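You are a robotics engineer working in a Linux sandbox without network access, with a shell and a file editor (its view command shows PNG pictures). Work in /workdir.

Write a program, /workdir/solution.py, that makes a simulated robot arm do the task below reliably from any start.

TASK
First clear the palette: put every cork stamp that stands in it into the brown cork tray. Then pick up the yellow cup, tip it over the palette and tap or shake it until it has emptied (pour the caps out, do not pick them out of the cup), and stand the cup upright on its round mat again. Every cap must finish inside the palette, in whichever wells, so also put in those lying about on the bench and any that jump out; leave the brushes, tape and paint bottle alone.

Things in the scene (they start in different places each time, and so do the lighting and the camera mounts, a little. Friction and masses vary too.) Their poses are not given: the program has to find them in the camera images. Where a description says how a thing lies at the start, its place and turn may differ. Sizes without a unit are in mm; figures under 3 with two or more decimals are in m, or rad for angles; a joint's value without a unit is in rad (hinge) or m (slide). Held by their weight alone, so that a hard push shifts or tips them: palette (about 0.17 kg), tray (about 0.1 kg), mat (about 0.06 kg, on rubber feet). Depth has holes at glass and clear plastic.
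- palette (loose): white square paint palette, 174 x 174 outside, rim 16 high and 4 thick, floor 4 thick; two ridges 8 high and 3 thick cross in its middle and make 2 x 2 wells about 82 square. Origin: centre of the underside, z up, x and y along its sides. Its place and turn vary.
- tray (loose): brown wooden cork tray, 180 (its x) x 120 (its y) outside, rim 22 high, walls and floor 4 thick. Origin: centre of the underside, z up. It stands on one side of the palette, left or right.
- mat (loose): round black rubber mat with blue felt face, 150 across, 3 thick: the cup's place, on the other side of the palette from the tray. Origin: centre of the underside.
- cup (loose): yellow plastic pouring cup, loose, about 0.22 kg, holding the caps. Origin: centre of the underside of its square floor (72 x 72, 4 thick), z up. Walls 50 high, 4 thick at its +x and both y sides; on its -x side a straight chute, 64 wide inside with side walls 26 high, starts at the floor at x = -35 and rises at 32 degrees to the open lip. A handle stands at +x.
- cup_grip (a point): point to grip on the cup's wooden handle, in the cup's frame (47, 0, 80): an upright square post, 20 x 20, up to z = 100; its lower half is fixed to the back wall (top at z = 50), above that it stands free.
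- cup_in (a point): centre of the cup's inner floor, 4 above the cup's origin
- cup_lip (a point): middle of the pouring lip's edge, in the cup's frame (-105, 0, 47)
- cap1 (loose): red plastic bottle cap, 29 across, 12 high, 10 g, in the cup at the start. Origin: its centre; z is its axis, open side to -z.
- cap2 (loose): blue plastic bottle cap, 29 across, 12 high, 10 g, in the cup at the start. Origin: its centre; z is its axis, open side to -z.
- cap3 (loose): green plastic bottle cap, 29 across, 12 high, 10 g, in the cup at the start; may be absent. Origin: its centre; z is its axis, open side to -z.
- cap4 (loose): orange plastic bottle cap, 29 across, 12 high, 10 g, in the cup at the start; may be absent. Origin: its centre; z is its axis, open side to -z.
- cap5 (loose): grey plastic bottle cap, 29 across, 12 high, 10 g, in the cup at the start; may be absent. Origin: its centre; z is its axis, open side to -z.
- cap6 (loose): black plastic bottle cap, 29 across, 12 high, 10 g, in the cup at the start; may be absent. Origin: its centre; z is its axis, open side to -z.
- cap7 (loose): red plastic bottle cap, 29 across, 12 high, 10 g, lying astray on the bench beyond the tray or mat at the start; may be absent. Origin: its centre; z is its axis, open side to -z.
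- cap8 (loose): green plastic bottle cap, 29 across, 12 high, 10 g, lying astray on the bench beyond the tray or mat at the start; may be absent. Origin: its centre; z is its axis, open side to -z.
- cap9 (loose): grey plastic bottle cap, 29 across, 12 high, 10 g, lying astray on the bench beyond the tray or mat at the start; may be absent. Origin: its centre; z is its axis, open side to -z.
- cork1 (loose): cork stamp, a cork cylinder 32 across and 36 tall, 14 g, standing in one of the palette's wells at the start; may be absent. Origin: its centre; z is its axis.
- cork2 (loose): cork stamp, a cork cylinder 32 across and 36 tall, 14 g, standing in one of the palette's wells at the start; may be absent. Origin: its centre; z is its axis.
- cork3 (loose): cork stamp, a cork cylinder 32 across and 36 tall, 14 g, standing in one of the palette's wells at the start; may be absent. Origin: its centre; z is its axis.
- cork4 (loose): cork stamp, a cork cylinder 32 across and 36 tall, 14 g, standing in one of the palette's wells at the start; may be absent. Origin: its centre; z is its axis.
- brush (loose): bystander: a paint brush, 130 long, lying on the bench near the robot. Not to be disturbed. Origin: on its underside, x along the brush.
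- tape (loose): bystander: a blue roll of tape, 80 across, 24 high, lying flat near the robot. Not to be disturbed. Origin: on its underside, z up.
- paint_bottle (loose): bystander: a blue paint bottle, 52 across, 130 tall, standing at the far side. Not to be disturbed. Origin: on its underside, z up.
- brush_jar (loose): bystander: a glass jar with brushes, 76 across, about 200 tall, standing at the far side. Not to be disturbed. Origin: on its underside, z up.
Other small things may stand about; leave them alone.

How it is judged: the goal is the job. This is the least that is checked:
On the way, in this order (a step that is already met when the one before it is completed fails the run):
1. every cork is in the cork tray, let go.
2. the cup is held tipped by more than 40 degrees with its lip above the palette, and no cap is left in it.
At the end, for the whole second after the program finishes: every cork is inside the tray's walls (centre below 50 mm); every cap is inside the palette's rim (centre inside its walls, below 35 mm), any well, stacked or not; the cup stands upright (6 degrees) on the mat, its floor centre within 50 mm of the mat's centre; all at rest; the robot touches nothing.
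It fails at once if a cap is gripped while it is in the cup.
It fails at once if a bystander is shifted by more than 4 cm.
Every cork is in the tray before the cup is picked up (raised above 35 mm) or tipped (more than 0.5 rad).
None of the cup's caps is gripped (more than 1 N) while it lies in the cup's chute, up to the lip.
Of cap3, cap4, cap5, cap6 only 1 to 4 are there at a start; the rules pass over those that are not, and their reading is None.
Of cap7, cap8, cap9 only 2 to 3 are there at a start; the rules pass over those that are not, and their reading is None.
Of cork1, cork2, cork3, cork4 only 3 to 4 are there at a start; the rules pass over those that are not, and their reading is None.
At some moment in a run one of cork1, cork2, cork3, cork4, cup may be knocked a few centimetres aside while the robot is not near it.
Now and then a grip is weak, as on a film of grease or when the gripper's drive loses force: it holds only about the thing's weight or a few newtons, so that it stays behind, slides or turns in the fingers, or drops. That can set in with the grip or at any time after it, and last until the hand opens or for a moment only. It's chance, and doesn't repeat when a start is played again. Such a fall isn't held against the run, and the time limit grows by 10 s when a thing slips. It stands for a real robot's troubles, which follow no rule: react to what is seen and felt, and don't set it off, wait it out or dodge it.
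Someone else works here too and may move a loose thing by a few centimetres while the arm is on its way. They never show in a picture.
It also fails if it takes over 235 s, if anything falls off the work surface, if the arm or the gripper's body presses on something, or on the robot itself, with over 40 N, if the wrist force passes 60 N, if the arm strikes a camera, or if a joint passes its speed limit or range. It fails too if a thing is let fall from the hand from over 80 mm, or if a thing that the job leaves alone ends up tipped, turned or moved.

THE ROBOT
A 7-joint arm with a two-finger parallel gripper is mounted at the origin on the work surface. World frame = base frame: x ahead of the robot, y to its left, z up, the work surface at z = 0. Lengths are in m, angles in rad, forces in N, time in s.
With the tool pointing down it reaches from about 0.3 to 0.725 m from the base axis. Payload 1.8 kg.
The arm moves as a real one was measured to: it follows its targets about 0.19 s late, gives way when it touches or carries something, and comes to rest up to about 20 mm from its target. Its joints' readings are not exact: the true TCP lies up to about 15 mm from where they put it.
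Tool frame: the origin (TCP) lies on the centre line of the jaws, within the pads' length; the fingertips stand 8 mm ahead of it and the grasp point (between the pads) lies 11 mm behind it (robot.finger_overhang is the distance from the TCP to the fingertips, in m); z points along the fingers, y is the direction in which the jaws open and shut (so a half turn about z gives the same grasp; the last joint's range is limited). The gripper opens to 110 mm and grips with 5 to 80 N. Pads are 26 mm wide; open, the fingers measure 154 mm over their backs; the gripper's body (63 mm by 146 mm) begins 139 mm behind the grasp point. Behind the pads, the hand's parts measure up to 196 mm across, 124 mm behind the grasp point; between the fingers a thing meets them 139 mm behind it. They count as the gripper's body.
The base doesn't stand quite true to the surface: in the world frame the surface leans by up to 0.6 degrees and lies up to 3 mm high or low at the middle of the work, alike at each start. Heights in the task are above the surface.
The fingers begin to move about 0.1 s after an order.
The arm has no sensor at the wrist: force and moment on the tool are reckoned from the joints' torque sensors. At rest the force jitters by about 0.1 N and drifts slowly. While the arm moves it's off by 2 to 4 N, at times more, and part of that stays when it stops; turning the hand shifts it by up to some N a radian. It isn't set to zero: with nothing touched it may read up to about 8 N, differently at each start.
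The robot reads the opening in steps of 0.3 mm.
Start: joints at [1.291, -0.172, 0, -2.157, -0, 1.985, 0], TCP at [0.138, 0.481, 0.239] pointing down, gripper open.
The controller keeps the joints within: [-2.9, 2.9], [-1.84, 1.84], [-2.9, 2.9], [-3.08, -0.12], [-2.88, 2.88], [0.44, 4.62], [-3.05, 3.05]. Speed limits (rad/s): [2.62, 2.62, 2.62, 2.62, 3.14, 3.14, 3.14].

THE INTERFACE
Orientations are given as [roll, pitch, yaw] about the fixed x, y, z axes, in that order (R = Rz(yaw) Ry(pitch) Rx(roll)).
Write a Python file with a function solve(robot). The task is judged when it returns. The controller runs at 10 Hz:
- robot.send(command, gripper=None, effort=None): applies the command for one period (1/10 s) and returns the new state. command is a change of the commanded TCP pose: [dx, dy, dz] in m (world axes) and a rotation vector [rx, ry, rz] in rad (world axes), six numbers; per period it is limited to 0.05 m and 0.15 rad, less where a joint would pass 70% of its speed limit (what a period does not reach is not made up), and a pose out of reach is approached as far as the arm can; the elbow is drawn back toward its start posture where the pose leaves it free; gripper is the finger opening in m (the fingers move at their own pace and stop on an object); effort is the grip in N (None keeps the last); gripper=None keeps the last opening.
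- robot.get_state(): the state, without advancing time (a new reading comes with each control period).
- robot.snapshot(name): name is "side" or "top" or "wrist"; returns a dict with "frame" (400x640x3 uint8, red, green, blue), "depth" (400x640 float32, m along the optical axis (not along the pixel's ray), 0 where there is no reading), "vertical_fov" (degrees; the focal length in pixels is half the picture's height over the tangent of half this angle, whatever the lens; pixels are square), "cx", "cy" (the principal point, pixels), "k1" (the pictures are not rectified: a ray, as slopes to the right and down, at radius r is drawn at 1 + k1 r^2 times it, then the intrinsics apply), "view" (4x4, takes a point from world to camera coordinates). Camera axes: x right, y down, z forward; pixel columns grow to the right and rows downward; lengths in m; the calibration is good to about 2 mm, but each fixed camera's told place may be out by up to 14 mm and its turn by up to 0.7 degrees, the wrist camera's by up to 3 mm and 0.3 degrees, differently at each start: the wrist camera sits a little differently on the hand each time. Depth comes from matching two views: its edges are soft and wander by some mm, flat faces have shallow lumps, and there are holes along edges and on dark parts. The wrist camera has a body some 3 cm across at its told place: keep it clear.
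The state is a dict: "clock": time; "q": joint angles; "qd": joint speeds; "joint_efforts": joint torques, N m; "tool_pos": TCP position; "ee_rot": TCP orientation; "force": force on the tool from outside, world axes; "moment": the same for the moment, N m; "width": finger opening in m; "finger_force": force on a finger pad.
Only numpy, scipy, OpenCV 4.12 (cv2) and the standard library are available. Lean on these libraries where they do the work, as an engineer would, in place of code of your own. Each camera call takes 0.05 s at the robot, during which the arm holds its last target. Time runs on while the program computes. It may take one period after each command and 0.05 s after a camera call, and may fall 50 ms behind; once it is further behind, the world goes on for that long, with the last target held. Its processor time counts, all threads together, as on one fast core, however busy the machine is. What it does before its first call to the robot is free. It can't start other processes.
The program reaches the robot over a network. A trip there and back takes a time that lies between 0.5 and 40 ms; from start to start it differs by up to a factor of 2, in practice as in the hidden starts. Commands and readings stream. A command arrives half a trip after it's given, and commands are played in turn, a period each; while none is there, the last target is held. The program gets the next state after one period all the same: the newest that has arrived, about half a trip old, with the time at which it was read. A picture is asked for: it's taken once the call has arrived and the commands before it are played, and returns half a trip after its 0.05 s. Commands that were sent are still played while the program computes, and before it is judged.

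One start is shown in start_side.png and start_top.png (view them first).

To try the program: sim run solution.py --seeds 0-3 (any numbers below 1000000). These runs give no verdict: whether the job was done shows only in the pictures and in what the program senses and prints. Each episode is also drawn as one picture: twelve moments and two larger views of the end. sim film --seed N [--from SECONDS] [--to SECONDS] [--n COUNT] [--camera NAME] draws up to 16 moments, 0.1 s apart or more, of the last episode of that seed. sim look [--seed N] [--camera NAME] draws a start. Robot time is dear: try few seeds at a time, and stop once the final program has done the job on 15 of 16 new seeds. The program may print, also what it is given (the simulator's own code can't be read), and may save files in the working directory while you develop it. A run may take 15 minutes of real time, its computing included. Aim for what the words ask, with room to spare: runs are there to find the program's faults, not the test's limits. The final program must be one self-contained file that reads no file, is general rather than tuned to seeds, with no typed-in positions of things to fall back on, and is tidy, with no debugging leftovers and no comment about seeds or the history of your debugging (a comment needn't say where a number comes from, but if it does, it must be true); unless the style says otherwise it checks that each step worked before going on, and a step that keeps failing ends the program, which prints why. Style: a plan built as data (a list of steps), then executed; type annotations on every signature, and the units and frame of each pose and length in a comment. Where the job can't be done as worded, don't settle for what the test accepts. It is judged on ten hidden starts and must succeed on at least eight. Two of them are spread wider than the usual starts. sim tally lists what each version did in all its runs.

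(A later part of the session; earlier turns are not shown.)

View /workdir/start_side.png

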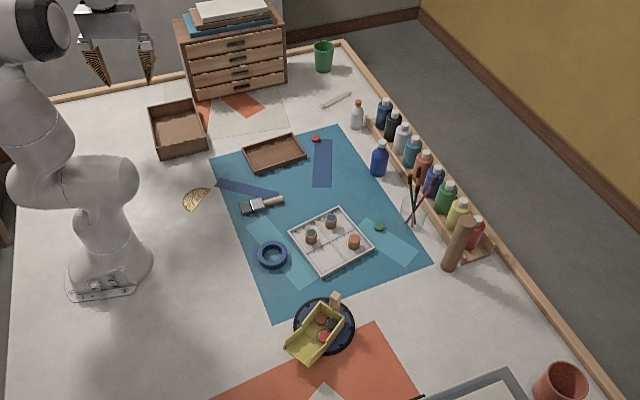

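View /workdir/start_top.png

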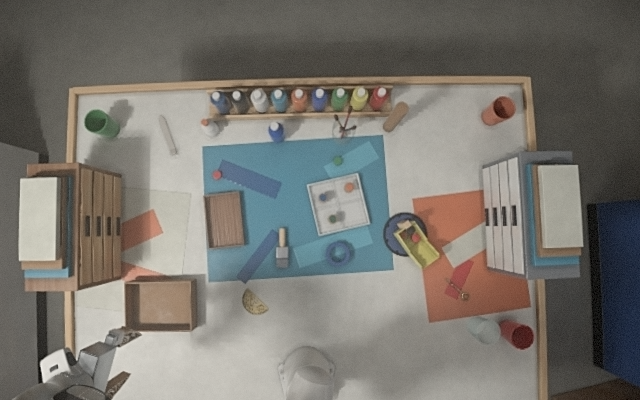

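```bash
cd /workdir; cat > solution.py <<'E'
"""Clear the corks from a palette, pour a cup of caps into it and gather the stray caps.

Units are m, rad, N and s throughout. Frames:
  world  the robot's base frame, as its joint readings give it.
  bench  the world frame, levelled about the TCP so that the work surface seen by the wrist
         camera is z = 0. Every wrist picture renews it, which cancels the joints' reading errors.
  tool   origin at the TCP, z along the fingers, y across the jaws, wrist camera on the +x side.
  cup    origin under the middle of the cup's floor, z up, handle at +x, lip at -x.
A Pose is [x, y, z, roll, pitch, yaw] of the TCP in the bench frame, where roll = pitch = 0 has
the fingers pointing straight down. A Frame is a 4 x 4 matrix from a thing's own coordinates to
its parent's.
"""
from __future__ import annotations

from collections import deque
from dataclasses import dataclass, field
from typing import Any, Callable, Iterable, Sequence

import cv2
import numpy as np
from scipy import ndimage
from scipy.optimize import least_squares
from scipy.spatial.transform import Rotation

Array = np.ndarray
Pose = np.ndarray
Frame = np.ndarray

cv2.setNumThreads(1)

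# ---- Robot ----
PERIOD = 0.1                 # s, one command
TIME_LIMIT = 228.0           # s, the program gives up after this
TIP = 0.008                  # m, fingertips ahead of the TCP along tool z
SPEED, TURN_SPEED = 0.28, 0.85   # m/s and rad/s, mean over a free move
CREEP = 0.04                 # m/s, where contact is possible
RESPONSE = np.array([0.0, 0.14, 0.38, 0.33, 0.15])  # weights of the last commands in the TCP's pose
MAX_TWIST = 2.45             # rad, tool yaw from the arm's heading that the last joint allows
LOW_TRAVEL = 0.085           # m, bench z of the TCP at which a held cork clears a standing one

# ---- Things (m) ----
CORK_RADIUS, CORK_HEIGHT = 0.016, 0.036
CAP_RADIUS, CAP_HEIGHT = 0.0145, 0.012
FLOOR = 0.004                # thickness of the floors and walls of the tray and the palette
MAT_RADIUS, MAT_HEIGHT = 0.075, 0.003
CUP_LIP = np.array([-0.105, 0.0, 0.047])    # cup frame
CUP_GRIP = np.array([0.047, 0.0, 0.068])    # cup frame, where the TCP goes on the handle
CHUTE_SLOPE = np.radians(32.0)

# ---- Height map: CELL m squares over the bench frame, rows along x and columns along y ----
CELL = 0.002
GRID_ORIGIN = np.array([0.14, -0.62])       # m, bench xy of cell (0, 0)
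GRID_SHAPE = (360, 620)

# TCP poses (bench frame) from which the wrist camera covers the arm's reach.
FAR_VIEWS = [np.array([x, y, 0.24, 0.0, 0.0, yaw])
             for x, y, yaw in ((0.47, 0.26, 0.2), (0.56, 0.0, 0.0), (0.47, -0.26, -0.2))]
NEAR_VIEWS = [np.array([0.31, y, 0.24, 0.0, 0.0, 0.0]) for y in (-0.17, 0.17)]


class Setback(Exception):
    """An attempt did not work; the step may be tried again."""


class OutOfTime(Exception):
    """The time for the job is used up."""


# ======================================== Geometry ========================================

def make_frame(position: Sequence[float], rotation: Rotation) -> Frame:
    frame = np.eye(4)
    frame[:3, :3], frame[:3, 3] = rotation.as_matrix(), position
    return frame


def flat_frame(xy: Sequence[float], yaw: float, z: float = 0.0) -> Frame:
    """Frame of an upright thing at bench xy and z (m), turned by yaw (rad)."""
    return make_frame([xy[0], xy[1], z], Rotation.from_euler("z", yaw))


def pose_frame(pose: Pose) -> Frame:
    """Tool-to-bench frame of a pose."""
    return make_frame(pose[:3], Rotation.from_euler("xyz", pose[3:] + [np.pi, 0.0, 0.0]))


def frame_pose(tool: Frame) -> Pose:
    """Pose of a tool-to-bench frame, its yaw within half a turn of the arm's heading."""
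    roll, pitch, yaw = Rotation.from_matrix(tool[:3, :3]).as_euler("xyz")
    ahead = heading(tool[:2, 3])
    return np.r_[tool[:3, 3], wrap(roll - np.pi), pitch, ahead + wrap(yaw - ahead)]


def down_pose(xy: Sequence[float], z: float, yaw: float) -> Pose:
    """Fingers straight down at bench xy and z (m), turned by yaw (rad)."""
    return np.array([xy[0], xy[1], z, 0.0, 0.0, yaw])


def at_height(pose: Pose, z: float) -> Pose:
    """The same pose at bench z (m)."""
    return np.r_[pose[:2], z, pose[3:]]


def apply(frame: Frame, points: Array) -> Array:
    """Points (m) from a frame's own coordinates to its parent's."""
    return points @ frame[:3, :3].T + frame[:3, 3]


def unapply(frame: Frame, points: Array) -> Array:
    """Points (m) from the parent's coordinates to the frame's own."""
    return (points - frame[:3, 3]) @ frame[:3, :3]


def wrap(angle: float) -> float:
    return (angle + np.pi) % (2 * np.pi) - np.pi


def heading(xy: Sequence[float]) -> float:
    return float(np.arctan2(xy[1], xy[0]))


def direction(angle: float) -> Array:
    return np.array([np.cos(angle), np.sin(angle)])


def distance(a: Array, b: Array) -> float:
    return float(np.linalg.norm(a - b))


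def box_distance(points: Array, boxes: Array) -> Array:
    """Signed distance (m) of each point to the nearest box; a box is [x0, x1, y0, y1, z0, z1]."""
    gaps = [np.maximum(boxes[:, 2 * i] - points[:, i, None], points[:, i, None] - boxes[:, 2 * i + 1])
            for i in range(3)]
    outside = np.sqrt(sum(np.maximum(gap, 0.0) ** 2 for gap in gaps))
    return (outside + np.minimum(np.maximum.reduce(gaps), 0.0)).min(axis=1)


def clearance(points: Array, frame: Frame, boxes: Array) -> float:
    """Gap (m) between bench points and boxes set in a frame, counted up to 5 cm."""
    local = unapply(frame, points)
    near = np.all((local > boxes[:, 0::2].min(0) - 0.05) & (local < boxes[:, 1::2].max(0) + 0.05), axis=1)
    return float(box_distance(local[near], boxes).min(initial=0.05))


def hand_boxes(opening: float) -> Array:
    """Boxes (m, tool frame) round the tapered fingers, the gripper's body, camera and wrist."""
    half = opening / 2
    fingers = [[-0.013, 0.013, -half - thick, half + thick, -0.13, z]
               for thick, z in ((0.008, TIP), (0.013, -0.004), (0.019, -0.018), (0.028, -0.036),
                                (0.043, -0.06))]
    return np.array(fingers + [[-0.034, 0.034, -0.08, 0.08, -0.24, -0.135],
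                               [0.0, 0.105, -0.03, 0.04, -0.24, -0.19],
                               [-0.06, 0.06, -0.06, 0.06, -0.45, -0.24]])


# The cup's floor, back wall, side walls and handle (m, cup frame) ...
CUP_BODY = np.array([[-0.036, 0.036, -0.036, 0.036, 0.0, 0.004],
                     [0.032, 0.036, -0.036, 0.036, 0.0, 0.05],
                     [-0.036, 0.036, 0.032, 0.036, 0.0, 0.05],
                     [-0.036, 0.036, -0.036, -0.032, 0.0, 0.05],
                     [0.037, 0.057, -0.01, 0.01, 0.01, 0.1]])
# ... and its chute's bed and walls (m, in the frame CHUTE, whose x runs down from the lip).
CHUTE = make_frame(CUP_LIP, Rotation.from_euler("y", CHUTE_SLOPE))
CUP_CHUTE = np.array([[0.0, 0.083, -0.036, 0.036, -0.004, 0.0],
                      [0.0, 0.083, 0.032, 0.036, -0.004, 0.026],
                      [0.0, 0.083, -0.036, -0.032, -0.004, 0.026]])
CUP_HULL = np.array([[-0.107, 0.036, -0.036, 0.036, 0.0, 0.07], CUP_BODY[-1]])


def cup_distance(points: Array) -> Array:
    """Signed distance (m) of points in the cup frame to the cup's material."""
    return np.minimum(box_distance(points, CUP_BODY), box_distance(unapply(CHUTE, points), CUP_CHUTE))


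def tilt_of(frame: Frame) -> float:
    """Angle (rad) between a frame's z axis and the vertical."""
    return float(np.arccos(np.clip(frame[2, 2], -1.0, 1.0)))


def yaw_of(frame: Frame) -> float:
    return heading(frame[:2, 0])


@dataclass(frozen=True)
class Shape:
    """A rectangular dish: outer half sizes along its x and y, and rim height (m)."""
    name: str
    half: tuple[float, float]
    rim: float


PALETTE = Shape("palette", (0.087, 0.087), 0.016)
TRAY = Shape("tray", (0.09, 0.06), 0.022)


@dataclass
class Dish:
    """A dish as it was seen: centre (m, bench xy), yaw (rad) and how well its rim matched (0..1)."""
    shape: Shape
    xy: Array
    yaw: float
    score: float = 0.0

    def beyond(self, xy: Array) -> Array:
        """How far (m) bench points lie beyond the dish's outer edge; negative inside it."""
        axes = np.array([direction(self.yaw), direction(self.yaw + np.pi / 2)])
        return (np.abs((xy - self.xy) @ axes.T) - self.shape.half).max(axis=-1)

    def holds(self, xy: Array) -> bool:
        """Whether a centre at bench xy (m) is well inside the walls."""
        return bool(self.beyond(xy) < -FLOOR - 0.003)


@dataclass
class Piece:
    """A cork or cap: centre (m, bench xy), top (m, bench z), long axis (rad) if not round."""
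    xy: Array
    top: float
    axis: float | None = None


# ========================================== Arm ==========================================

class Arm:
    """Follows bench-frame poses, trimming away the offset that friction and load leave."""

    def __init__(self, robot: Any) -> None:
        self.robot = robot
        self.state = robot.get_state()
        self.level = Rotation.identity()    # turns world directions into bench directions
        self.bench_z = 0.0                  # m, world z of the work surface under the TCP
        self.pose = frame_pose(self.world_tool())   # the pose being aimed at
        self.sent = deque([self.world_tool()] * len(RESPONSE), maxlen=len(RESPONSE))  # newest first
        self.trim = np.zeros(6)             # m and rad, world axes, added to the commands
        self.opening = float(self.state["width"])   # m, as ordered
        self.effort = 20.0                  # N, as ordered

    @property
    def width(self) -> float:
        """Measured finger opening (m)."""
        return float(self.state["width"])

    def world_tool(self) -> Frame:
        """Measured tool-to-world frame."""
        return make_frame(self.state["tool_pos"], Rotation.from_euler("xyz", self.state["ee_rot"]))

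    def tool(self) -> Frame:
        """Measured tool-to-bench frame."""
        return make_frame(self.state["tool_pos"] - np.array([0.0, 0.0, self.bench_z]),
                          self.level * Rotation.from_euler("xyz", self.state["ee_rot"]))

    def step(self, pose: Pose, adapt: bool = True) -> None:
        """Aim at a pose for one period."""
        if self.state["clock"] > TIME_LIMIT:
            raise OutOfTime
        turn = Rotation.from_rotvec(self.trim[3:]) * self.level.inv()
        target = make_frame(pose[:3] + self.trim[:3] + [0.0, 0.0, self.bench_z],
                            turn * Rotation.from_matrix(pose_frame(pose)[:3, :3]))
        last = self.sent[0]
        change = self._offsets(np.array([target]), last)[0]
        for part, limit in ((change[:3], 0.049), (change[3:], 0.149)):
            part *= limit / max(limit, np.linalg.norm(part))
        self.sent.appendleft(make_frame(last[:3, 3] + change[:3],
                                        Rotation.from_rotvec(change[3:]) * Rotation.from_matrix(last[:3, :3])))
        self.pose = pose
        self.state = self.robot.send(change.tolist(), gripper=self.opening, effort=self.effort)
        if adapt:
            self._adapt()

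    @staticmethod
    def _offsets(frames: Array, origin: Frame) -> Array:
        """Shift (m) and rotation vector (rad), world axes, from one frame to each of several."""
        turns = Rotation.from_matrix(frames[:, :3, :3] @ origin[:3, :3].T).as_rotvec()
        return np.hstack([frames[:, :3, 3] - origin[:3, 3], turns])

    def _adapt(self) -> None:
        """Learn the offset from the expected response, leaving out the lag along the motion."""
        ahead = self._offsets(np.array(self.sent), self.world_tool())
        error, motion = RESPONSE @ ahead - self.trim, ahead[1] - ahead[3]
        for part, slow, gain in ((slice(0, 3), 0.008, 0.5), (slice(3, 6), 0.02, 0.25)):
            along = motion[part] * (motion[part] @ error[part]) / (motion[part] @ motion[part] + slow ** 2)
            self.trim[part] += gain * (error[part] - along)
        self.trim[:3] = np.clip(self.trim[:3], -0.03, 0.03)

    def wait(self, seconds: float, adapt: bool = False) -> None:
        for _ in range(round(seconds / PERIOD)):
            self.step(self.pose, adapt)

    def move(self, *goals: Pose, pace: float = 1.0, watch: Callable[[], None] | None = None) -> None:
        """Pass through poses, rounding the corners; watch is called each period and may raise."""
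        legs = np.diff([self.pose, *goals], axis=0)
        lengths, angles = np.linalg.norm(legs[:, :3], axis=1), np.linalg.norm(legs[:, 3:], axis=1)
        times = np.maximum.reduce([lengths / SPEED, angles / TURN_SPEED, 2.2 * np.sqrt(lengths),
                                   np.full(len(legs), PERIOD)]) / pace
        starts = np.r_[0.0, np.cumsum(times[:-1] - 0.35 * np.minimum(times[:-1], times[1:]))]
        origin = self.pose
        for t in np.arange(1, np.ceil((starts + times).max() / PERIOD) + 1) * PERIOD:
            u = np.clip((t - starts) / times, 0.0, 1.0)
            self.step(origin + (u * u * (3 - 2 * u)) @ legs)
            if watch:
                watch()

    def settle(self, tolerance: float = 0.008) -> None:
        """Wait until the TCP is nearly still and within tolerance (m) of its aim, at most 1.5 s."""
        for _ in range(15):
            before = self.tool()[:3, 3]
            self.step(self.pose)
            now = self.tool()[:3, 3]
            if distance(now, self.pose[:3]) < tolerance and distance(now, before) < 0.0012:
                return

    def lower(self, z: float, holding: bool = False, speed: float = CREEP) -> bool:
        """Creep down to bench z (m), stopping short on contact; says whether there was contact."""
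        rest = self.state["force"][2]
        steps = max(1, int(np.ceil((self.pose[2] - z) / (speed * PERIOD))))
        for height in np.r_[np.linspace(self.pose[2], z, steps + 1)[1:], [z] * 4]:
            trim_z = self.trim[2]
            self.step(at_height(self.pose, height))
            self.trim[2] = trim_z
            pressed = not holding and self.state["finger_force"] > 1.5
            if pressed or self.state["force"][2] - rest > 6.0:
                self.step(at_height(self.pose, self.tool()[2, 3] + 0.001), adapt=False)
                self.wait(0.2)
                return True
        return False

    def fingers(self, opening: float, effort: float | None = None) -> None:
        """Move the fingers to an opening (m), or grip with an effort (N), and wait for them."""
        self.opening, self.effort = opening, effort or self.effort
        self.wait(0.2)
        for _ in range(12):
            before = self.width
            self.wait(PERIOD)
            if abs(self.width - before) < 0.0005:
                return


# ======================================= Perception =======================================

def disc(radius: float) -> Array:
    """Round structuring element of a radius (m) for the height map."""
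    size = 2 * round(radius / CELL) + 1
    return cv2.getStructuringElement(cv2.MORPH_ELLIPSE, (size, size))


def cell_xy(cells: Array) -> Array:
    """Bench xy (m) of height-map cells given as (row, column)."""
    return GRID_ORIGIN + CELL * cells


GRID_XY = cell_xy(np.moveaxis(np.indices(GRID_SHAPE), 0, -1))   # m, bench xy of every cell


class Lens:
    """The wrist camera's intrinsics."""

    def __init__(self, shot: dict[str, Any]) -> None:
        rows, columns = shot["depth"].shape
        focal = rows / 2 / np.tan(np.radians(shot["vertical_fov"]) / 2)
        self.matrix = np.array([[focal, 0.0, shot["cx"]], [0.0, focal, shot["cy"]], [0.0, 0.0, 1.0]])
        self.distortion = np.array([shot["k1"], 0.0, 0.0, 0.0])
        pixels = np.moveaxis(np.indices((rows, columns))[::-1], 0, -1).astype(np.float32)
        slopes = cv2.undistortPoints(pixels.reshape(-1, 1, 2), self.matrix, self.distortion)
        self.rays = np.dstack([slopes.reshape(rows, columns, 2), np.ones((rows, columns), np.float32)])


class View:
    """One wrist picture as coloured points and as a height map, both in the bench frame."""

    def __init__(self, shot: dict[str, Any], lens: Lens, world_tool: Frame, width: float) -> None:
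        self.lens = lens
        self.depth = cv2.medianBlur(shot["depth"], 3)
        camera = np.linalg.inv(shot["view"])
        seen = lens.rays * self.depth[..., None]
        self.hsv = cv2.cvtColor(shot["frame"], cv2.COLOR_RGB2HSV)
        in_tool = cv2.transform(seen, (np.linalg.inv(world_tool) @ camera)[:3])
        self.valid = (self.depth > 0) & ~self._hand_mask(in_tool, width)

        self.level, self.bench_z = self._fit_bench(apply(camera, seen[::6, ::6][self.valid[::6, ::6]]),
                                                   world_tool[:3, 3])
        self.tool = make_frame(world_tool[:3, 3] - [0.0, 0.0, self.bench_z],
                               self.level * Rotation.from_matrix(world_tool[:3, :3]))
        self.camera = self.tool @ np.linalg.inv(world_tool) @ camera
        self.points = cv2.transform(seen, self.camera[:3])
        self.valid &= cv2.morphologyEx(self.depth, cv2.MORPH_GRADIENT, np.ones((3, 3))) < 0.03
        self.height, self.known = self._top_down(self.points[..., 2])

    def _hand_mask(self, in_tool: Array, width: float) -> Array:
        """Pixels that show the hand or what is between its pads."""
        x, y, z = np.moveaxis(in_tool, -1, 0)
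        fingers = (np.abs(x) < 0.025) & (np.abs(y) < width / 2 + 0.012 + 0.4 * (TIP - z)) & (z < TIP + 0.008)
        hand = (fingers | (z < -0.11) & (np.abs(x) < 0.06) & (np.abs(y) < 0.12)) & (self.depth > 0)
        return cv2.dilate(hand.astype(np.uint8), np.ones((11, 11))) > 0

    @staticmethod
    def _fit_bench(points: Array, tcp: Array) -> tuple[Rotation, float]:
        """The turn that levels the work surface, and its world z (m) under the TCP."""
        points = points[np.abs(points[:, 2]) < 0.035]
        if len(points) < 200:
            raise Setback("the wrist camera does not see the bench")
        basis = np.c_[points[:, :2] - tcp[:2], np.ones(len(points))]
        residual = points[:, 2] - np.median(points[:, 2])
        for below, above in ((0.02, 0.012), (0.01, 0.005), (0.006, 0.003), (0.004, 0.002), (0.002, 0.002)):
            inliers = (residual > -below) & (residual < above)
            plane = np.linalg.lstsq(basis[inliers], points[inliers, 2], rcond=None)[0]
            residual = points[:, 2] - basis @ plane
        return Rotation.from_rotvec([-plane[1], plane[0], 0.0]), float(plane[2])

    def _top_down(self, values: Array) -> tuple[Array, Array]:
        """Largest per-pixel value in each cell of the height map, and which cells were seen."""
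        cells = np.rint((self.points[self.valid][:, :2] - GRID_ORIGIN) / CELL).astype(int)
        inside = np.all((cells >= 0) & (cells < GRID_SHAPE), axis=1)
        grid = np.full(GRID_SHAPE, -1.0, np.float32)
        np.maximum.at(grid.reshape(-1), cells[inside] @ [GRID_SHAPE[1], 1], values[self.valid][inside])
        grid = np.where(grid > -1, grid, cv2.morphologyEx(grid, cv2.MORPH_CLOSE, np.ones((3, 3))))
        return np.where(grid > -1, grid, 0.0).astype(np.float32), grid > -1

    def sees(self, xy: Array, radius: float) -> bool:
        """Whether most of the bench within a radius (m) of bench xy is in the height map."""
        near = np.linalg.norm(GRID_XY[::2, ::2] - xy, axis=-1) < radius
        return bool(near.any() and self.known[::2, ::2][near].mean() > 0.85)

    def surface(self, xy: Array, radius: float, above: float) -> Array:
        """Height-map points (m, bench frame) near xy that stand higher than a bench z."""
        raised = self.height > above
        points = np.c_[GRID_XY[raised], self.height[raised]]
        return points[np.linalg.norm(points[:, :2] - xy, axis=1) < radius]

    def tall_points(self) -> Array:
        """Points (m, bench frame) on everything too tall to travel over, glass included."""
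        points = self.points[::2, ::2][self.valid[::2, ::2]]
        clear = (self.depth == 0) & (self.hsv[..., 2] > 60)
        glass = cv2.morphologyEx(clear.astype(np.uint8), cv2.MORPH_OPEN, np.ones((9, 9)))
        glass = cv2.morphologyEx(glass, cv2.MORPH_CLOSE, np.ones((25, 25)))
        feet = GRID_XY[::4, ::4].reshape(-1, 2)
        for z in (0.0, 0.07):
            local = unapply(self.camera, np.c_[feet, np.full(len(feet), z)])
            ahead = np.all(np.abs(local[:, :2]) < 1.5 * local[:, 2:], axis=1)
            pixels = cv2.projectPoints(np.vstack([local[ahead], [0.0, 0.0, 1.0]]), np.zeros(3), np.zeros(3),
                                       self.lens.matrix, self.lens.distortion)[0][:-1, 0]
            feet = feet[ahead][ndimage.map_coordinates(glass, pixels.T[::-1], order=0) > 0]
        columns = [np.c_[feet, np.full(len(feet), z)] for z in np.arange(0.01, 0.13, 0.02)]
        return np.vstack([points[points[:, 2] > 0.05], *columns])

    def find_dish(self, shape: Shape, near: Array | None = None) -> Dish | None:
        """Match a dish's rim in the height map, anywhere or about a bench xy (m)."""
        rim = (self.height > 0.008) & (self.height < shape.rim + 0.008)
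        evidence = cv2.resize((rim - 1.0 * (self.height > 0.048)).astype(np.float32), None, fx=0.5, fy=0.5,
                              interpolation=cv2.INTER_AREA)
        centres = GRID_XY[::2, ::2] + CELL / 2
        if near is not None:
            low = np.maximum((near - GRID_ORIGIN - 0.2) / (2 * CELL), 0).astype(int)
            window = np.s_[low[0]:low[0] + 100, low[1]:low[1] + 100]
            evidence, centres = evidence[window], centres[window]
        offsets = (np.moveaxis(np.indices((69, 69)), 0, -1) - 34) * 2 * CELL
        best = Dish(shape, np.zeros(2), 0.0)
        for yaw in np.arange(0.0, np.pi / 2 if shape.half[0] == shape.half[1] else np.pi, np.radians(4)):
            edge = np.abs(Dish(shape, np.zeros(2), yaw).beyond(offsets) + FLOOR / 2)
            on, beside = edge < 0.003, np.abs(edge - 0.012) < 0.003
            match = cv2.filter2D(evidence, -1, on / on.sum() - beside / beside.sum(),
                                 borderType=cv2.BORDER_CONSTANT)
            peak = np.unravel_index(match.argmax(), match.shape)
            if match[peak] > best.score:
                best = Dish(shape, centres[peak], yaw, float(match[peak]))
        if best.score < 0.36:
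            return None
        xy = GRID_XY[rim]
        xy = xy[np.abs(best.beyond(xy) + FLOOR / 2) < 0.008]
        fit = least_squares(lambda p: Dish(shape, p[:2], p[2]).beyond(xy) + FLOOR / 2, [*best.xy, best.yaw],
                            loss="soft_l1", f_scale=0.003, x_scale=[1, 1, 10], max_nfev=10).x
        return Dish(shape, fit[:2], fit[2], best.score)

    def _round_blobs(self, mask: Array, smallest: float, largest: float) -> list[Piece]:
        """Places where a mask holds a disc with a radius between two bounds (m)."""
        depth = cv2.distanceTransform(mask.astype(np.uint8), cv2.DIST_L2, 5) * CELL
        peaks = np.argwhere((depth >= smallest) & (depth == cv2.dilate(depth, disc(0.01))))
        pieces: list[Piece] = []
        for peak in sorted(peaks, key=lambda cell: -depth[tuple(cell)]):
            xy = cell_xy(peak)
            if depth[tuple(peak)] > largest or any(distance(xy, p.xy) < 0.024 for p in pieces):
                continue
            window = np.s_[max(peak[0] - 14, 0):peak[0] + 15, max(peak[1] - 14, 0):peak[1] + 15]
            cells, heights = GRID_XY[window][mask[window]], self.height[window][mask[window]]
            for _ in range(3):
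                own = np.linalg.norm(cells - xy, axis=1) < 0.02
                xy = cells[own].mean(axis=0)
            spread, axes = np.linalg.eigh(np.cov(cells[own].T))
            pieces.append(Piece(xy, float(np.percentile(heights[own], 75)),
                                heading(axes[:, 1]) if spread[1] > 2.2 * spread[0] else None))
        return pieces

    def find_corks(self) -> list[Piece]:
        """Corks, standing or lying."""
        tall = cv2.dilate((self.height > 0.052).astype(np.uint8), disc(0.012)) > 0
        blobs = self._round_blobs((self.height > 0.026) & ~tall, 0.0105, 0.024)
        return [blob for blob in blobs if 0.03 < blob.top < 0.047 and self._alone(blob, 0.028, 0.052)]

    def _alone(self, piece: Piece, radius: float, above: float) -> bool:
        """Whether nothing within a radius (m) of a piece stands higher than a bench z (m)."""
        return len(self.surface(piece.xy, radius, above)) < 3

    def find_caps(self, dishes: Iterable[Dish]) -> list[Piece]:
        """Caps lying either way up or standing on edge, clear of the given dishes' rims."""
        raised = self.height > 0.0065
        for dish in dishes:
            rim = np.abs(dish.beyond(GRID_XY) + FLOOR / 2) < 0.0055
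            inside = dish.beyond(GRID_XY) < 0
            raised &= ~(rim & (self.height < dish.shape.rim + 0.004)) & ~(inside & (self.height < 0.0105))
        labels, _ = ndimage.label(ndimage.binary_fill_holes(raised))
        small = np.zeros(GRID_SHAPE, bool)
        for label, window in enumerate(ndimage.find_objects(labels), 1):
            blob = labels[window] == label
            if 0.022 <= max(blob.shape) * CELL <= 0.072 and self.height[window][blob].max() < 0.036:
                rim = cv2.dilate(np.pad(blob, 3).astype(np.uint8), disc(0.006)) > 0
                around = np.pad(self.known, 3)[window[0].start:window[0].stop + 6,
                                               window[1].start:window[1].stop + 6]
                small[window] |= blob & (around[rim].mean() > 0.75)
        flat = (self.height > 0.008) & (self.height < 0.0155)
        caps = self._round_blobs(small, 0.0065, 0.02)
        touching = [blob for blob in self._round_blobs(flat & raised, 0.012, 0.018)
                    if all(distance(blob.xy, cap.xy) > 0.022 for cap in caps)]
        return [cap for cap in caps + touching if cap.top > 0.009 and 0.2 < np.hypot(*cap.xy) < 0.8]

    def _yellow(self) -> Array:
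        return (cv2.inRange(self.hsv, (21, 95, 45), (36, 255, 255)) > 0) & self.valid

    def find_cup(self, guess: Frame | None = None) -> Frame | None:
        """Cup-to-bench frame, from the cup's shape fitted to the yellow points."""
        yellow = self._yellow() & (self.points[..., 2] > 0.007) & (self.points[..., 0] < 0.8)
        count, labels, stats, _ = cv2.connectedComponentsWithStats(
            cv2.dilate(yellow.astype(np.uint8), np.ones((9, 9))))
        if count < 2:
            return None
        points = self.points[yellow & (labels == 1 + stats[1:, cv2.CC_STAT_AREA].argmax())].astype(float)
        if len(points) < 700:
            return None
        points = points[::len(points) // 350]
        middle = points.mean(axis=0)
        along = heading(np.linalg.eigh(np.cov(points[:, :2].T))[1][:, 1])
        upright = [Rotation.from_euler("z", along + turn) for turn in (0.0, np.pi)]
        toppled = [turn * Rotation.from_euler("xy", angles, degrees=True) for turn in upright
                   for angles in ((90, 0), (-90, 0), (0, -45), (0, 70), (180, 20))]
        for starts in ([] if guess is None else [guess],
                       *([make_frame(middle - turn.apply([-0.03, 0.0, 0.035]), turn) for turn in turns]
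                         for turns in (upright, toppled))):
            fits = [self._fit_cup(points, start) for start in starts]
            frame, share = max(fits, key=lambda fit: fit[1], default=(None, 0.0))
            if share > 0.8:
                around = self.points[::2, ::2][self.valid[::2, ::2]].astype(float)
                handle = around[box_distance(unapply(frame, around), CUP_BODY[-1:]) < 0.004]
                return self._fit_cup(np.vstack([points, handle[::len(handle) // 100 + 1]]), frame)[0]
        return None

    @staticmethod
    def _fit_cup(points: Array, start: Frame) -> tuple[Frame, float]:
        """Refined cup frame, and the share of the bench points that lie on the cup."""
        def moved(change: Array) -> Frame:
            return start @ make_frame(change[:3], Rotation.from_rotvec(change[3:]))

        fit = least_squares(lambda change: cup_distance(unapply(moved(change), points)), np.zeros(6),
                            loss="soft_l1", f_scale=0.003, x_scale=[0.01] * 3 + [0.2] * 3, max_nfev=20,
                            ftol=1e-3)
        return moved(fit.x), float(np.mean(np.abs(fit.fun) < 0.0035))

    def cup_has_caps(self, cup: Frame) -> bool:
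        """Whether something stands proud of the cup's floor or chute."""
        local = unapply(cup, self.points[self.valid & ~self._yellow()])
        local = local[box_distance(local, np.array([[-0.1, 0.028, -0.027, 0.027, 0.004, 0.065]])) < 0]
        bed = np.minimum(local[:, 2] - FLOOR, unapply(CHUTE, local)[:, 2])
        return np.count_nonzero((bed > 0.006) & (bed < 0.033)) > 90

    def find_mat(self, near: Array) -> Array | None:
        """Centre (m, bench xy) of the dark round mat about a bench xy; the cup may hide part of it."""
        low = self.known & (self.height < 0.008)
        brightness = self._top_down(self.hsv[..., 2].astype(np.float32))[0]
        close = low & (np.linalg.norm(GRID_XY - near, axis=-1) < 0.17)
        if not close.any():
            return None
        dark = brightness < 0.62 * np.percentile(brightness[close], 70)
        evidence = np.where(close, np.where(dark & (self.height > 0.0015), 1.0, -1.0), 0.0).astype(np.float32)
        kernel = disc(MAT_RADIUS + 0.016).astype(np.float32)
        kernel = 2 * np.pad(disc(MAT_RADIUS), (len(kernel) - len(disc(MAT_RADIUS))) // 2) - kernel
        match = cv2.filter2D(evidence, -1, kernel, borderType=cv2.BORDER_CONSTANT)
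        centre = cell_xy(np.array(np.unravel_index(match.argmax(), match.shape)))
        on_mat = evidence[np.linalg.norm(GRID_XY - centre, axis=-1) < MAT_RADIUS]
        return centre if on_mat.mean() > 0.15 else None


# ========================================== Job ==========================================

@dataclass
class Job:
    """The arm and what is known of the scene (bench frame)."""
    arm: Arm
    lens: Lens
    view: View | None = None                # the latest wrist picture
    dishes: dict[Shape, Dish] = field(default_factory=dict)
    cup: Frame | None = None                # cup to bench, where it was last seen standing free
    held_cup: Frame | None = None           # cup to tool, while it is in the hand
    mat: Array | None = None                # m, bench xy of the mat's centre
    cup_yaw: float = 0.0                    # rad, how the cup stood on the mat
    tall: Array = field(default_factory=lambda: np.zeros((0, 3)))   # m, points on tall things
    corks: list[Piece] = field(default_factory=list)    # corks not yet in the tray
    caps: list[Piece] = field(default_factory=list)     # caps lying outside the palette
    cork_count: int = 0
    corks_in_tray: int = 0
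    emptied: bool = False


def say(job: Job, message: str) -> None:
    print(f"[{job.arm.state['clock']:5.1f} s] {message}")


# ---- Looking ----

def look(job: Job) -> View:
    """Come to rest, take a wrist picture and renew the bench frame from it."""
    arm = job.arm
    arm.settle()
    shot = arm.robot.snapshot("wrist")
    arm.state = arm.robot.get_state()
    job.view = View(shot, job.lens, arm.world_tool(), arm.width)
    arm.level, arm.bench_z = job.view.level, job.view.bench_z
    return job.view


def update_dish(job: Job, shape: Shape) -> bool:
    """Find a dish again in the latest picture; says whether it was there."""
    dish = job.view.find_dish(shape, job.dishes[shape].xy)
    if dish:
        job.dishes[shape] = dish
    return dish is not None


def merge(known: list[Piece], found: list[Piece], view: View) -> list[Piece]:
    """Pieces found in a picture, plus the known ones in places that it does not show."""
    return found + [piece for piece in known if not view.sees(piece.xy, 0.03)
                    and all(distance(piece.xy, other.xy) > 0.028 for other in found)]


def note_corks(job: Job) -> None:
    """Bring the list of corks outside the tray up to date with the latest picture."""
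    corks, tray = job.view.find_corks(), job.dishes[TRAY]
    loose = [cork for cork in corks if not tray.holds(cork.xy) and 0.22 < np.hypot(*cork.xy) < 0.79]
    job.corks = merge(job.corks, loose, job.view)


def note_caps(job: Job) -> None:
    """Bring the list of caps outside the palette up to date with the latest picture."""
    palette, tray = job.dishes[PALETTE], job.dishes[TRAY]
    corks = job.view.find_corks()
    loose = [cap for cap in job.view.find_caps([palette, tray]) if not palette.holds(cap.xy)
             and all(distance(cap.xy, cork.xy) > 0.024 for cork in corks)
             and box_distance(unapply(job.cup, np.array([[*cap.xy, cap.top]])), CUP_HULL)[0] > 0]
    job.caps = merge(job.caps, loose, job.view)


def scan(job: Job, poses: Sequence[Pose], note: Callable[[Job], None]) -> None:
    """Look from each pose, starting at the nearer end of the row, and note what is seen."""
    if distance(poses[-1][:2], job.arm.pose[:2]) < distance(poses[0][:2], job.arm.pose[:2]):
        poses = poses[::-1]
    for pose in poses:
        travel(job, pose)
        look(job)
        for shape in (PALETTE, TRAY):
            update_dish(job, shape)
        note(job)


def look_into(job: Job, shape: Shape) -> Dish:
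    """Look at a dish from beside it, so that the fingers do not hide it."""
    for z in (0.1, 0.2):
        xy = job.dishes[shape].xy
        yaw = heading(xy) + np.clip(job.arm.pose[5] - heading(xy), -0.6, 0.6)
        travel(job, down_pose(xy - 0.06 * direction(yaw), z, yaw))
        look(job)
        if update_dish(job, shape):
            return job.dishes[shape]
    raise Setback(f"cannot find the {shape.name}")


# ---- Moving clear of things ----

def obstacles(job: Job) -> Array:
    """Points (m, bench frame) on the tall things, the cup too unless it is in the hand."""
    if job.cup is None or job.held_cup is not None:
        return job.tall
    points = np.mgrid[-0.105:0.06:0.01, -0.035:0.036:0.01, 0.005:0.106:0.01].reshape(3, -1).T
    return np.vstack([job.tall, apply(job.cup, points[cup_distance(points) < 0.005])])


def path_clearance(points: Array, poses: Iterable[Pose], opening: float, cup: Frame | None = None) -> float:
    """Least gap (m) from bench points to the hand, and to a cup held at a cup-to-tool frame."""
    boxes, gap = hand_boxes(opening), np.inf
    for pose in poses:
        tool = pose_frame(pose)
        gap = min(gap, clearance(points, tool, boxes))
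        if cup is not None:
            gap = min(gap, clearance(points, tool @ cup, CUP_HULL))
    return gap


def travel(job: Job, goal: Pose, pace: float = 1.0, watch: Callable[[], None] | None = None) -> None:
    """Go to a pose, rising on the way as far as is needed to clear the tall things."""
    start, points = job.arm.pose, obstacles(job)
    count = int(distance(start[:2], goal[:2]) / 0.04 + abs(start[5] - goal[5]) / 0.3) + 2
    needed = min(0.035, *(path_clearance(points, [end], job.arm.opening, job.held_cup) - 0.002
                          for end in (start, goal)))
    for z in np.arange(max(LOW_TRAVEL, min(start[2], goal[2])), 0.32, 0.03):
        corners = [at_height(end, max(z, end[2])) for end in (start, goal)]
        if path_clearance(points, np.linspace(*corners, count), job.arm.opening, job.held_cup) >= needed:
            break
    route = [start, *corners, goal]
    legs = [pose for before, pose in zip(route, route[1:]) if distance(before, pose) > 1e-6]
    job.arm.move(*(legs or [goal]), pace=pace, watch=watch)


# ---- Corks and caps ----

@dataclass(frozen=True)
class Kind:
    """How one kind of piece is handled; sizes in m."""
    name: str
    radius: float
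    home: Shape
    note: Callable[[Job], None]
    loose: Callable[[Job], list[Piece]]


CORK = Kind("cork", CORK_RADIUS, TRAY, note_corks, lambda job: job.corks)
CAP = Kind("cap", CAP_RADIUS, PALETTE, note_caps, lambda job: job.caps)


def plan_grasp(job: Job, piece: Piece, kind: Kind) -> tuple[Pose, float]:
    """The grasp pose and finger opening (m) that leave most room round the hand."""
    tips = max(piece.top - 0.022, 0.001)    # m, bench z of the fingertips
    low = job.view.surface(piece.xy, 0.08, tips + 0.006)
    low = low[np.linalg.norm(low[:, :2] - piece.xy, axis=1) > kind.radius + 0.006]
    tall = obstacles(job)
    tall = tall[np.linalg.norm(tall[:, :2] - piece.xy, axis=1) < 0.17]
    ahead = heading(piece.xy)
    options = []
    for yaw in ahead + np.arange(-MAX_TWIST, MAX_TWIST, 0.13):
        pose = down_pose(piece.xy, tips + TIP, yaw)
        askew = 0.0 if piece.axis is None else abs(np.sin(yaw - piece.axis))
        turn = abs(yaw - job.arm.pose[5]) + 0.5 * abs(yaw - ahead)
        for spare in (0.026, 0.014):
            opening = 2 * kind.radius + spare
            room = min(path_clearance(low, [pose], opening), 0.008,
                       path_clearance(tall, [pose], opening) - 0.022)
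            options.append((room + 0.25 * spare - 0.001 * turn - 0.01 * askew, pose, opening))
    return max(options, key=lambda option: option[0])[1:]


def pick(job: Job, piece: Piece, kind: Kind) -> float:
    """Pick a piece up; returns how far (m) it reaches below the TCP."""
    arm = job.arm
    for _ in range(3):
        grasp, arm.opening = plan_grasp(job, piece, kind)
        travel(job, down_pose(piece.xy - 0.03 * direction(grasp[5]), 0.11, grasp[5]))
        look(job)
        update_dish(job, kind.home)
        kind.note(job)
        seen = min(kind.loose(job), key=lambda other: distance(other.xy, piece.xy), default=None)
        if seen is None or distance(seen.xy, piece.xy) > 0.09:
            raise Setback(f"the {kind.name} is no longer where it was seen")
        if seen is piece:
            kind.loose(job)[:] = [other for other in kind.loose(job) if other is not piece]
            raise Setback(f"the {kind.name} cannot be made out from close by")
        moved, piece = distance(seen.xy, piece.xy), seen
        if moved < 0.04:
            break
    grasp, arm.opening = plan_grasp(job, piece, kind)
    above = at_height(grasp, max(piece.top, PALETTE.rim) + TIP + 0.012)
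    arm.move(at_height(grasp, 0.08), above)
    arm.settle(0.002)
    on_bench = grasp[2] < TIP + 0.002
    if arm.lower(grasp[2] - 0.004 * on_bench) and arm.pose[2] > piece.top + TIP - 0.005:
        arm.move(at_height(grasp, LOW_TRAVEL))
        raise Setback(f"the fingers came down on something beside the {kind.name}")
    arm.fingers(0.0, 20.0)
    base = max(piece.top - (CORK_HEIGHT if kind is CORK else 2 * CAP_RADIUS), 0.0)
    reach = arm.tool()[2, 3] - base
    arm.move(at_height(arm.pose, LOW_TRAVEL))
    if not 0.008 < arm.width < 0.05:
        raise Setback(f"the {kind.name} did not come up with the fingers")
    kind.loose(job)[:] = [other for other in kind.loose(job) if other is not piece]
    return reach


def plan_release(job: Job, dish: Dish, kind: Kind, reach: float) -> Pose:
    """A free spot in a dish for a piece that reaches so far (m) below the TCP."""
    inner = np.array(dish.shape.half) - FLOOR - kind.radius - 0.012
    spots = np.mgrid[-1:1:9j, -1:1:9j, 0:0:1j].reshape(3, -1).T * [*inner, 0.0]
    spots = apply(flat_frame(dish.xy, dish.yaw), spots)[:, :2]
    ahead = heading(dish.xy)
    square = ahead + wrap(4 * (dish.yaw - ahead)) / 4
    hidden = GRID_XY[~job.view.known]
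    hidden = hidden[dish.beyond(hidden) < -0.012]
    tall = obstacles(job)
    tall = tall[np.linalg.norm(tall[:, :2] - dish.xy, axis=1) < 0.25]
    opening = job.arm.width + 0.012
    half, back = kind.radius, opening / 2 + 0.009
    outline = np.array([[-half, half, -half, half, -1.0, 1.0], [-0.013, 0.013, -back, back, -1.0, 1.0]])
    options = []
    for base in (FLOOR + 0.003,) if kind is CORK else (0.01, 0.021):    # m, bench z of its underside
        things = np.vstack([job.view.surface(dish.xy, 0.13, base + 0.003),
                            np.c_[hidden, np.zeros(len(hidden))]])[::2]
        for spot in spots:
            for yaw in (square, square - np.copysign(np.pi / 2, square - ahead)):
                pose = down_pose(spot, base + reach, yaw)
                room = min(clearance(things, pose_frame(pose), outline), 0.011,
                           path_clearance(tall, [pose], opening) - 0.02)
                if kind is CORK:        # along the walls, to leave room for the others
                    bonus = 0.04 * distance(spot, dish.xy)
                else:                   # off the ridges, so that the cap lies flat
                    bonus = 0.08 * min(*np.abs(unapply(flat_frame(dish.xy, dish.yaw), pose[:3])[:2]), 0.035)
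                options.append((room + bonus - 0.002 * abs(yaw - job.arm.pose[5]) - 0.7 * base, pose))
    return max(options, key=lambda option: option[0])[1]


def place(job: Job, kind: Kind, reach: float) -> None:
    """Set the held piece down in its dish and let go."""
    arm = job.arm
    dish = look_into(job, kind.home)
    if arm.width < 0.008:
        raise Setback(f"the {kind.name} slipped from the fingers on the way")
    spot = plan_release(job, dish, kind, reach)
    arm.move(at_height(spot, LOW_TRAVEL), at_height(spot, spot[2] + 0.022))
    arm.settle(0.003)
    arm.lower(spot[2], holding=True)
    dropped = arm.width < 0.008
    arm.fingers(arm.width + 0.012)
    arm.move(at_height(arm.pose, LOW_TRAVEL))
    if dropped:
        raise Setback(f"the {kind.name} slipped from the fingers over the {dish.shape.name}")


def put_away(job: Job, kind: Kind) -> None:
    """Move every known loose piece of a kind into its dish, the nearest first."""
    for _ in range(12):
        if not kind.loose(job):
            return
        piece = min(kind.loose(job), key=lambda other: distance(other.xy, job.arm.pose[:2]))
        place(job, kind, pick(job, piece, kind))
        say(job, f"put a {kind.name} in the {kind.home.name}")


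# ---- The cup ----

def tipped_pose(lip: Array, yaw: float, tilt: float, held: Frame) -> Pose:
    """Tool pose that puts a held cup's lip at a bench point (m), turned and tipped (rad)."""
    turn = Rotation.from_euler("yz", [-tilt, yaw])
    return frame_pose(make_frame(lip - turn.apply(CUP_LIP), turn) @ np.linalg.inv(held))


@dataclass(frozen=True)
class Pour:
    """Where to pour: the lip's place (m, bench xy from the palette's centre) and the cup's yaw (rad)."""
    offset: Array
    yaw: float
    merit: float

    def pose(self, job: Job, held: Frame, degrees: float, z: float, back: float = 0.0) -> Pose:
        """Tool pose with the cup tipped and its lip at bench z, drawn back toward the handle (m)."""
        xy = job.dishes[PALETTE].xy + self.offset + back * direction(self.yaw)
        return tipped_pose(np.r_[xy, z], self.yaw, np.radians(degrees), held)


# Stages of the pour: tilt (degrees), bench z of the lip (m), lip drawn back (m).
POUR_ARRIVE = (0.0, 0.092, 0.0)
POUR_READY = (30.0, 0.045, 0.0)
POUR_BEGIN = (44.0, 0.027, 0.0)
POUR_END = (80.0, 0.031, 0.018)


def plan_pour(job: Job, held: Frame, start: Pose) -> Pour:
    """The sideways pour that is within reach and leaves most room round the cup and the hand."""
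    centre = job.dishes[PALETTE].xy
    side = np.sign(held[1, 0])      # tipping this way round keeps the last joint mid-range
    options = []
    for turn in np.radians([55, 65, 75, 85, 95]):
        for inward in (0.0, 0.025):
            yaw = heading(centre) + side * turn
            pour = Pour(0.012 * direction(yaw) - inward * direction(heading(centre)), yaw, 0.0)
            poses = [pour.pose(job, held, *stage) for stage in (POUR_ARRIVE, POUR_READY, POUR_BEGIN, POUR_END)]
            room = path_clearance(job.tall, [*np.linspace(start, poses[0], 5)[2:], *poses[1:]], 0.02, held)
            wrist = apply(pose_frame(poses[-1]), np.array([0.0, 0.0, -0.34]))     # m, bench frame
            stretch = distance(wrist, np.array([0.0, 0.0, 0.333]))              # m, from the shoulder
            merit = (min(room, 0.035) - max(stretch - 0.73, 0.45 - stretch, 0.0) - 0.3 * inward
                     - 0.01 * abs(turn - np.radians(68)))
            options.append(Pour(pour.offset, yaw, merit))
    return max(options, key=lambda option: option.merit)


def plan_cup_grasp(job: Job) -> Pose:
    """Grip the handle between its front and back, so that the pads square up to the tipping load."""
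    options = []
    for side in (1, -1):
        grip = make_frame(CUP_GRIP, Rotation.from_euler("xz", [np.pi, side * np.pi / 2]))
        pose = frame_pose(job.cup @ grip)
        if tilt_of(job.cup) < 0.1:
            pose[3:5] = 0.0
        twist = abs(pose[5] - heading(pose[:2]))
        room = min(path_clearance(job.tall, [pose], 0.055), 0.025)
        merit = room + plan_pour(job, np.linalg.inv(grip), pose).merit - 0.004 * twist - (twist > MAX_TWIST)
        options.append((merit, pose))
    return max(options, key=lambda option: option[0])[1]


def find_free_cup(job: Job) -> None:
    """Find the cup in the latest picture, or else search the bench for it."""
    cup = job.view.find_cup(job.cup)
    for pose in sorted(FAR_VIEWS + NEAR_VIEWS, key=lambda view: distance(view[:2], job.cup[:2, 3])):
        if cup is not None:
            break
        travel(job, pose)
        cup = look(job).find_cup(job.cup)
    if cup is None:
        raise Setback("cannot find the cup")
    job.cup = cup


def check_cup_held(job: Job) -> None:
    """Raise if the handle has left the fingers."""
    if job.arm.width < 0.012:
        job.cup, job.held_cup = job.arm.tool() @ job.held_cup, None
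        raise Setback("the cup slipped from the fingers")


def look_at_held_cup(job: Job) -> Frame:
    """Measure how the cup sits in the hand; returns its cup-to-bench frame."""
    view = look(job)
    check_cup_held(job)
    cup = view.find_cup(view.tool @ job.held_cup)
    if cup is not None:
        job.held_cup = np.linalg.inv(view.tool) @ cup
    return view.tool @ job.held_cup


def take_cup(job: Job) -> None:
    """Grip the cup by its handle and lift it clear of the low things."""
    arm = job.arm
    arm.opening = 0.056
    grasp = plan_cup_grasp(job)
    for _ in range(3):
        travel(job, at_height(grasp, grasp[2] + 0.1))
        look(job)
        find_free_cup(job)
        expected, grasp = grasp, plan_cup_grasp(job)
        if distance(expected[:3], grasp[:3]) < 0.03 and abs(expected[5] - grasp[5]) < 0.4:
            break
    arm.move(at_height(grasp, grasp[2] + 0.06), at_height(grasp, grasp[2] + 0.048))
    arm.settle(0.002)
    if arm.lower(grasp[2]) and arm.pose[2] > grasp[2] + 0.012:
        raise Setback("the fingers came down on the cup")
    arm.fingers(0.0, 60.0)
    if not 0.015 < arm.width < 0.027:
        raise Setback("the fingers missed the cup's handle")
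    job.held_cup = np.linalg.inv(arm.tool()) @ job.cup
    arm.move(at_height(arm.pose, arm.pose[2] + 0.042), pace=0.6, watch=lambda: check_cup_held(job))
    look_at_held_cup(job)


def shake(job: Job, yaw: float) -> None:
    """Jiggle the cup along its chute and from side to side."""
    arm = job.arm
    middle = arm.pose
    for axis in (direction(yaw), direction(yaw + np.pi / 2)):
        for sign in (1, 1, -1, -1) * 2:
            arm.step(middle + np.r_[0.007 * sign * axis, 0.004 * sign, 0.0, 0.0, 0.0], adapt=False)
            check_cup_held(job)
    arm.step(middle, adapt=False)
    arm.wait(0.3)


def tip_cup(job: Job) -> None:
    """Carry the held cup to the palette, tip it and shake it until it is seen to be empty."""
    arm = job.arm

    def go(*stages: tuple[float, float, float], pace: float) -> None:
        """Turn the cup about its lip through the stages."""
        for first, last in zip(stages, stages[1:]):
            for stage in np.linspace(first, last, int(abs(last[0] - first[0]) / (pace * PERIOD)) + 2)[1:]:
                arm.step(pour.pose(job, job.held_cup, *stage))
                check_cup_held(job)

    pour = plan_pour(job, job.held_cup, arm.pose)
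    for _ in range(2):
        expected = job.dishes[PALETTE].xy
        travel(job, pour.pose(job, job.held_cup, *POUR_ARRIVE), 0.7, lambda: check_cup_held(job))
        look_at_held_cup(job)
        update_dish(job, PALETTE)
        if distance(expected, job.dishes[PALETTE].xy) < 0.015:
            break
        pour = plan_pour(job, job.held_cup, arm.pose)
    go(POUR_ARRIVE, POUR_READY, pace=25.0)
    look_at_held_cup(job)
    update_dish(job, PALETTE)
    go(POUR_READY, POUR_BEGIN, pace=15.0)
    go(POUR_BEGIN, POUR_END, pace=9.0)
    stage = POUR_END
    for degrees, z in ((82.0, 0.038), (90.0, 0.046), (98.0, 0.052)):
        go(stage, stage := (degrees, z, POUR_END[2]), pace=10.0)
        shake(job, pour.yaw)
        job.emptied = not look_at_cup_contents(job)
        if job.emptied:
            break
    go(stage, (stage[0] - 15.0, 0.07, 0.0), (0.0, 0.1, 0.0), pace=35.0)


def look_at_cup_contents(job: Job) -> bool:
    """Whether there is still a cap in the held cup."""
    cup = look_at_held_cup(job)
    return job.view.cup_has_caps(cup)


def set_cup_down(job: Job) -> None:
    """Stand the held cup on the middle of the mat and let go."""
    arm = job.arm

    def over_mat(z: float) -> Pose:
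        """Tool pose with the cup upright over the mat, its floor at bench z (m)."""
        poses = [frame_pose(flat_frame(job.mat, yaw, z) @ np.linalg.inv(job.held_cup))
                 for yaw in job.cup_yaw + np.array([0.0, 0.4, -0.4, 0.8, -0.8])]
        return max(poses, key=lambda pose: min(path_clearance(job.tall, [pose], 0.056, job.held_cup), 0.025)
                   - (abs(pose[5] - heading(pose[:2])) > MAX_TWIST))

    travel(job, over_mat(0.05), 0.8, lambda: check_cup_held(job))
    look_at_held_cup(job)
    mat = job.view.find_mat(job.mat)
    job.mat = job.mat if mat is None else mat
    arm.move(over_mat(0.02))
    arm.settle(0.003)
    arm.lower(over_mat(MAT_HEIGHT - 0.008)[2], holding=True, speed=0.025)
    job.cup, job.held_cup = arm.tool() @ job.held_cup, None
    let_go(job)


def let_go(job: Job) -> None:
    """Open the fingers and draw them straight up."""
    arm = job.arm
    arm.fingers(max(arm.width, 0.056))
    arm.move(at_height(arm.pose, max(arm.pose[2] + 0.03, 0.16)))


# ========================================== Steps ==========================================

def survey(job: Job) -> None:
    """Find the dishes, the cup, the mat, the corks and the tall things."""
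    views = []
    for pose in FAR_VIEWS:
        travel(job, pose)
        views.append(look(job))
    for shape in (PALETTE, TRAY):
        found = [dish for view in views if (dish := view.find_dish(shape))]
        if not found:
            raise Setback(f"cannot find the {shape.name}")
        job.dishes[shape] = max(found, key=lambda dish: dish.score)
    cup_side = -np.sign(job.dishes[TRAY].xy[1] - job.dishes[PALETTE].xy[1])
    for view in sorted(views, key=lambda view: -cup_side * view.tool[1, 3]):
        if (cup := view.find_cup()) is not None and (mat := view.find_mat(cup[:2, 3])) is not None:
            job.cup, job.mat, job.cup_yaw = cup, mat, yaw_of(cup)
            break
    else:
        raise Setback("cannot find the cup on its mat")
    tall = np.vstack([view.tall_points() for view in views])
    tall = tall[(box_distance(unapply(job.cup, tall), CUP_HULL) > 0.035) & (np.hypot(*tall[:, :2].T) > 0.2)]
    voxels, counts = np.unique(np.rint(tall / 0.012).astype(int), axis=0, return_counts=True)
    job.tall = 0.012 * voxels
    for job.view in (views[0], views[2], views[1]):
        note_corks(job)
    job.cork_count = len(job.corks)


def scene_known(job: Job) -> bool:
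    return job.mat is not None and job.cork_count > 0


def clear_corks(job: Job) -> None:
    """Put the corks in the tray, then look over the palette and count them in the tray."""
    if not job.corks:
        scan(job, FAR_VIEWS + NEAR_VIEWS, note_corks)
    put_away(job, CORK)
    tray = look_into(job, TRAY)
    job.corks_in_tray = sum(tray.holds(cork.xy) for cork in job.view.find_corks())
    note_corks(job)
    look_into(job, PALETTE)
    note_corks(job)


def corks_cleared(job: Job) -> bool:
    return not job.corks and job.corks_in_tray >= job.cork_count


def pour_caps(job: Job) -> None:
    if job.held_cup is None:
        take_cup(job)
    tip_cup(job)


def cup_emptied(job: Job) -> bool:
    return job.emptied


def stand_cup(job: Job) -> None:
    """Put the cup back on its mat and look at how it stands."""
    if job.held_cup is None:
        take_cup(job)
    set_cup_down(job)
    look(job)
    find_free_cup(job)
    mat = job.view.find_mat(job.mat)
    job.mat = job.mat if mat is None else mat


def cup_stands(job: Job) -> bool:
    return job.held_cup is None and tilt_of(job.cup) < 0.1 and distance(job.cup[:2, 3], job.mat) < 0.03


def gather_caps(job: Job) -> None:
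    """Put the known stray caps in the palette, then search the whole bench for more."""
    put_away(job, CAP)
    scan(job, FAR_VIEWS + NEAR_VIEWS, note_caps)


def caps_gathered(job: Job) -> bool:
    return not job.caps


@dataclass(frozen=True)
class Step:
    """One step of the plan: what to do, how to tell that it worked, and how often to try."""
    name: str
    act: Callable[[Job], None]
    done: Callable[[Job], bool]
    tries: int


PLAN = [
    Step("survey the bench", survey, scene_known, 2),
    Step("put the corks in the tray", clear_corks, corks_cleared, 8),
    Step("pour the caps into the palette", pour_caps, cup_emptied, 5),
    Step("stand the cup on its mat", stand_cup, cup_stands, 4),
    Step("put the stray caps in the palette", gather_caps, caps_gathered, 10),
]


def run_step(job: Job, step: Step) -> str | None:
    """Try a step until its check passes; returns why it kept failing, or None when it worked."""
    reason = None
    for _ in range(step.tries):
        try:
            step.act(job)
            if step.done(job):
                return None
            reason = "the check afterwards shows that there is more to do"
        except Setback as setback:
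            reason = str(setback)
            if job.held_cup is None:
                let_go(job)
        say(job, f"{step.name}: {reason}")
    return reason


def solve(robot: Any) -> None:
    job = Job(Arm(robot), Lens(robot.snapshot("wrist")))
    for step in PLAN:
        try:
            reason = run_step(job, step)
        except OutOfTime:
            reason = "out of time"
        if reason:
            say(job, f"giving up, could not {step.name}: {reason}")
            return
        say(job, f"done: {step.name}")
    job.arm.wait(0.5)
E
cat > mkdev.sh <<'E'
#!/bin/bash
# solution + recorder -> dev.py
cat solution.py > dev.py
cat >> dev.py <<'P'

_solve=solve
def solve(robot):
    import pickle,traceback,time
    rec={'shots':[],'log':[]}
    class R:
        def send(s,c,gripper=None,effort=None):
            st=robot.send(c,gripper=gripper,effort=effort); rec['log'].append((c,gripper,st,J[0].arm.pose.copy(),J[0].arm.bench_z,J[0].arm.trim.copy())); return st
        def get_state(s): return robot.get_state()
        def snapshot(s,n):
            x=robot.snapshot(n); rec['shots'].append((x,robot.get_state())); return x
    J=[]
    oi=Job.__init__
    def ini(self,*a,**k): oi(self,*a,**k); J.append(self)
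    Job.__init__=ini
    try: _solve(R())
    except Exception: print(traceback.format_exc())
    rec['top']=robot.snapshot('top')
    rec['tall']=J[0].tall
    n='/workdir/data/r%d.pkl'%int(time.time()*100%1e8); pickle.dump(rec,open(n,'wb')); print('REC',n)
P
E
chmod +x mkdev.sh
cat > t.py <<'E'
from lib import *
import time, solution as S
for f in ('data/q31587.pkl','data/p0.pkl'):
    d=pickle.load(open(f,'rb'))
    vs=d['views'] if 'views' in d else [(d['w%d'%i],d['s%d'%i]) for i in range(3)]
    L=S.Lens(vs[0][0])
    for s,st in vs[:8]:
        t=[time.time()];v=S.View(s,L,tool(st),st['width']);t.append(time.time())
        ds=[v.find_dish(x) for x in(S.PALETTE,S.TRAY)];t.append(time.time())
        ck=v.find_corks();t.append(time.time());cp=v.find_caps([x for x in ds if x]);t.append(time.time());cup=v.find_cup();t.append(time.time())
        tp=v.tall_points();t.append(time.time())
        print('--',st['tool_pos'],np.diff(t),len(tp))
        print([(x.shape.name,x.xy,round(x.yaw,2),round(x.score,2)) for x in ds if x]);print(' corks',[(c.xy,round(c.top,3),c.axis) for c in ck]);print(' caps',[(c.xy,round(c.top,3),c.axis) for c in cp])
        if cup is not None: print(' cup',cup[:3,3],S.yaw_of(cup),S.tilt_of(cup),v.cup_has_caps(cup),'mat',v.find_mat(cup[:2,3]))
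E
python3 t.py
```

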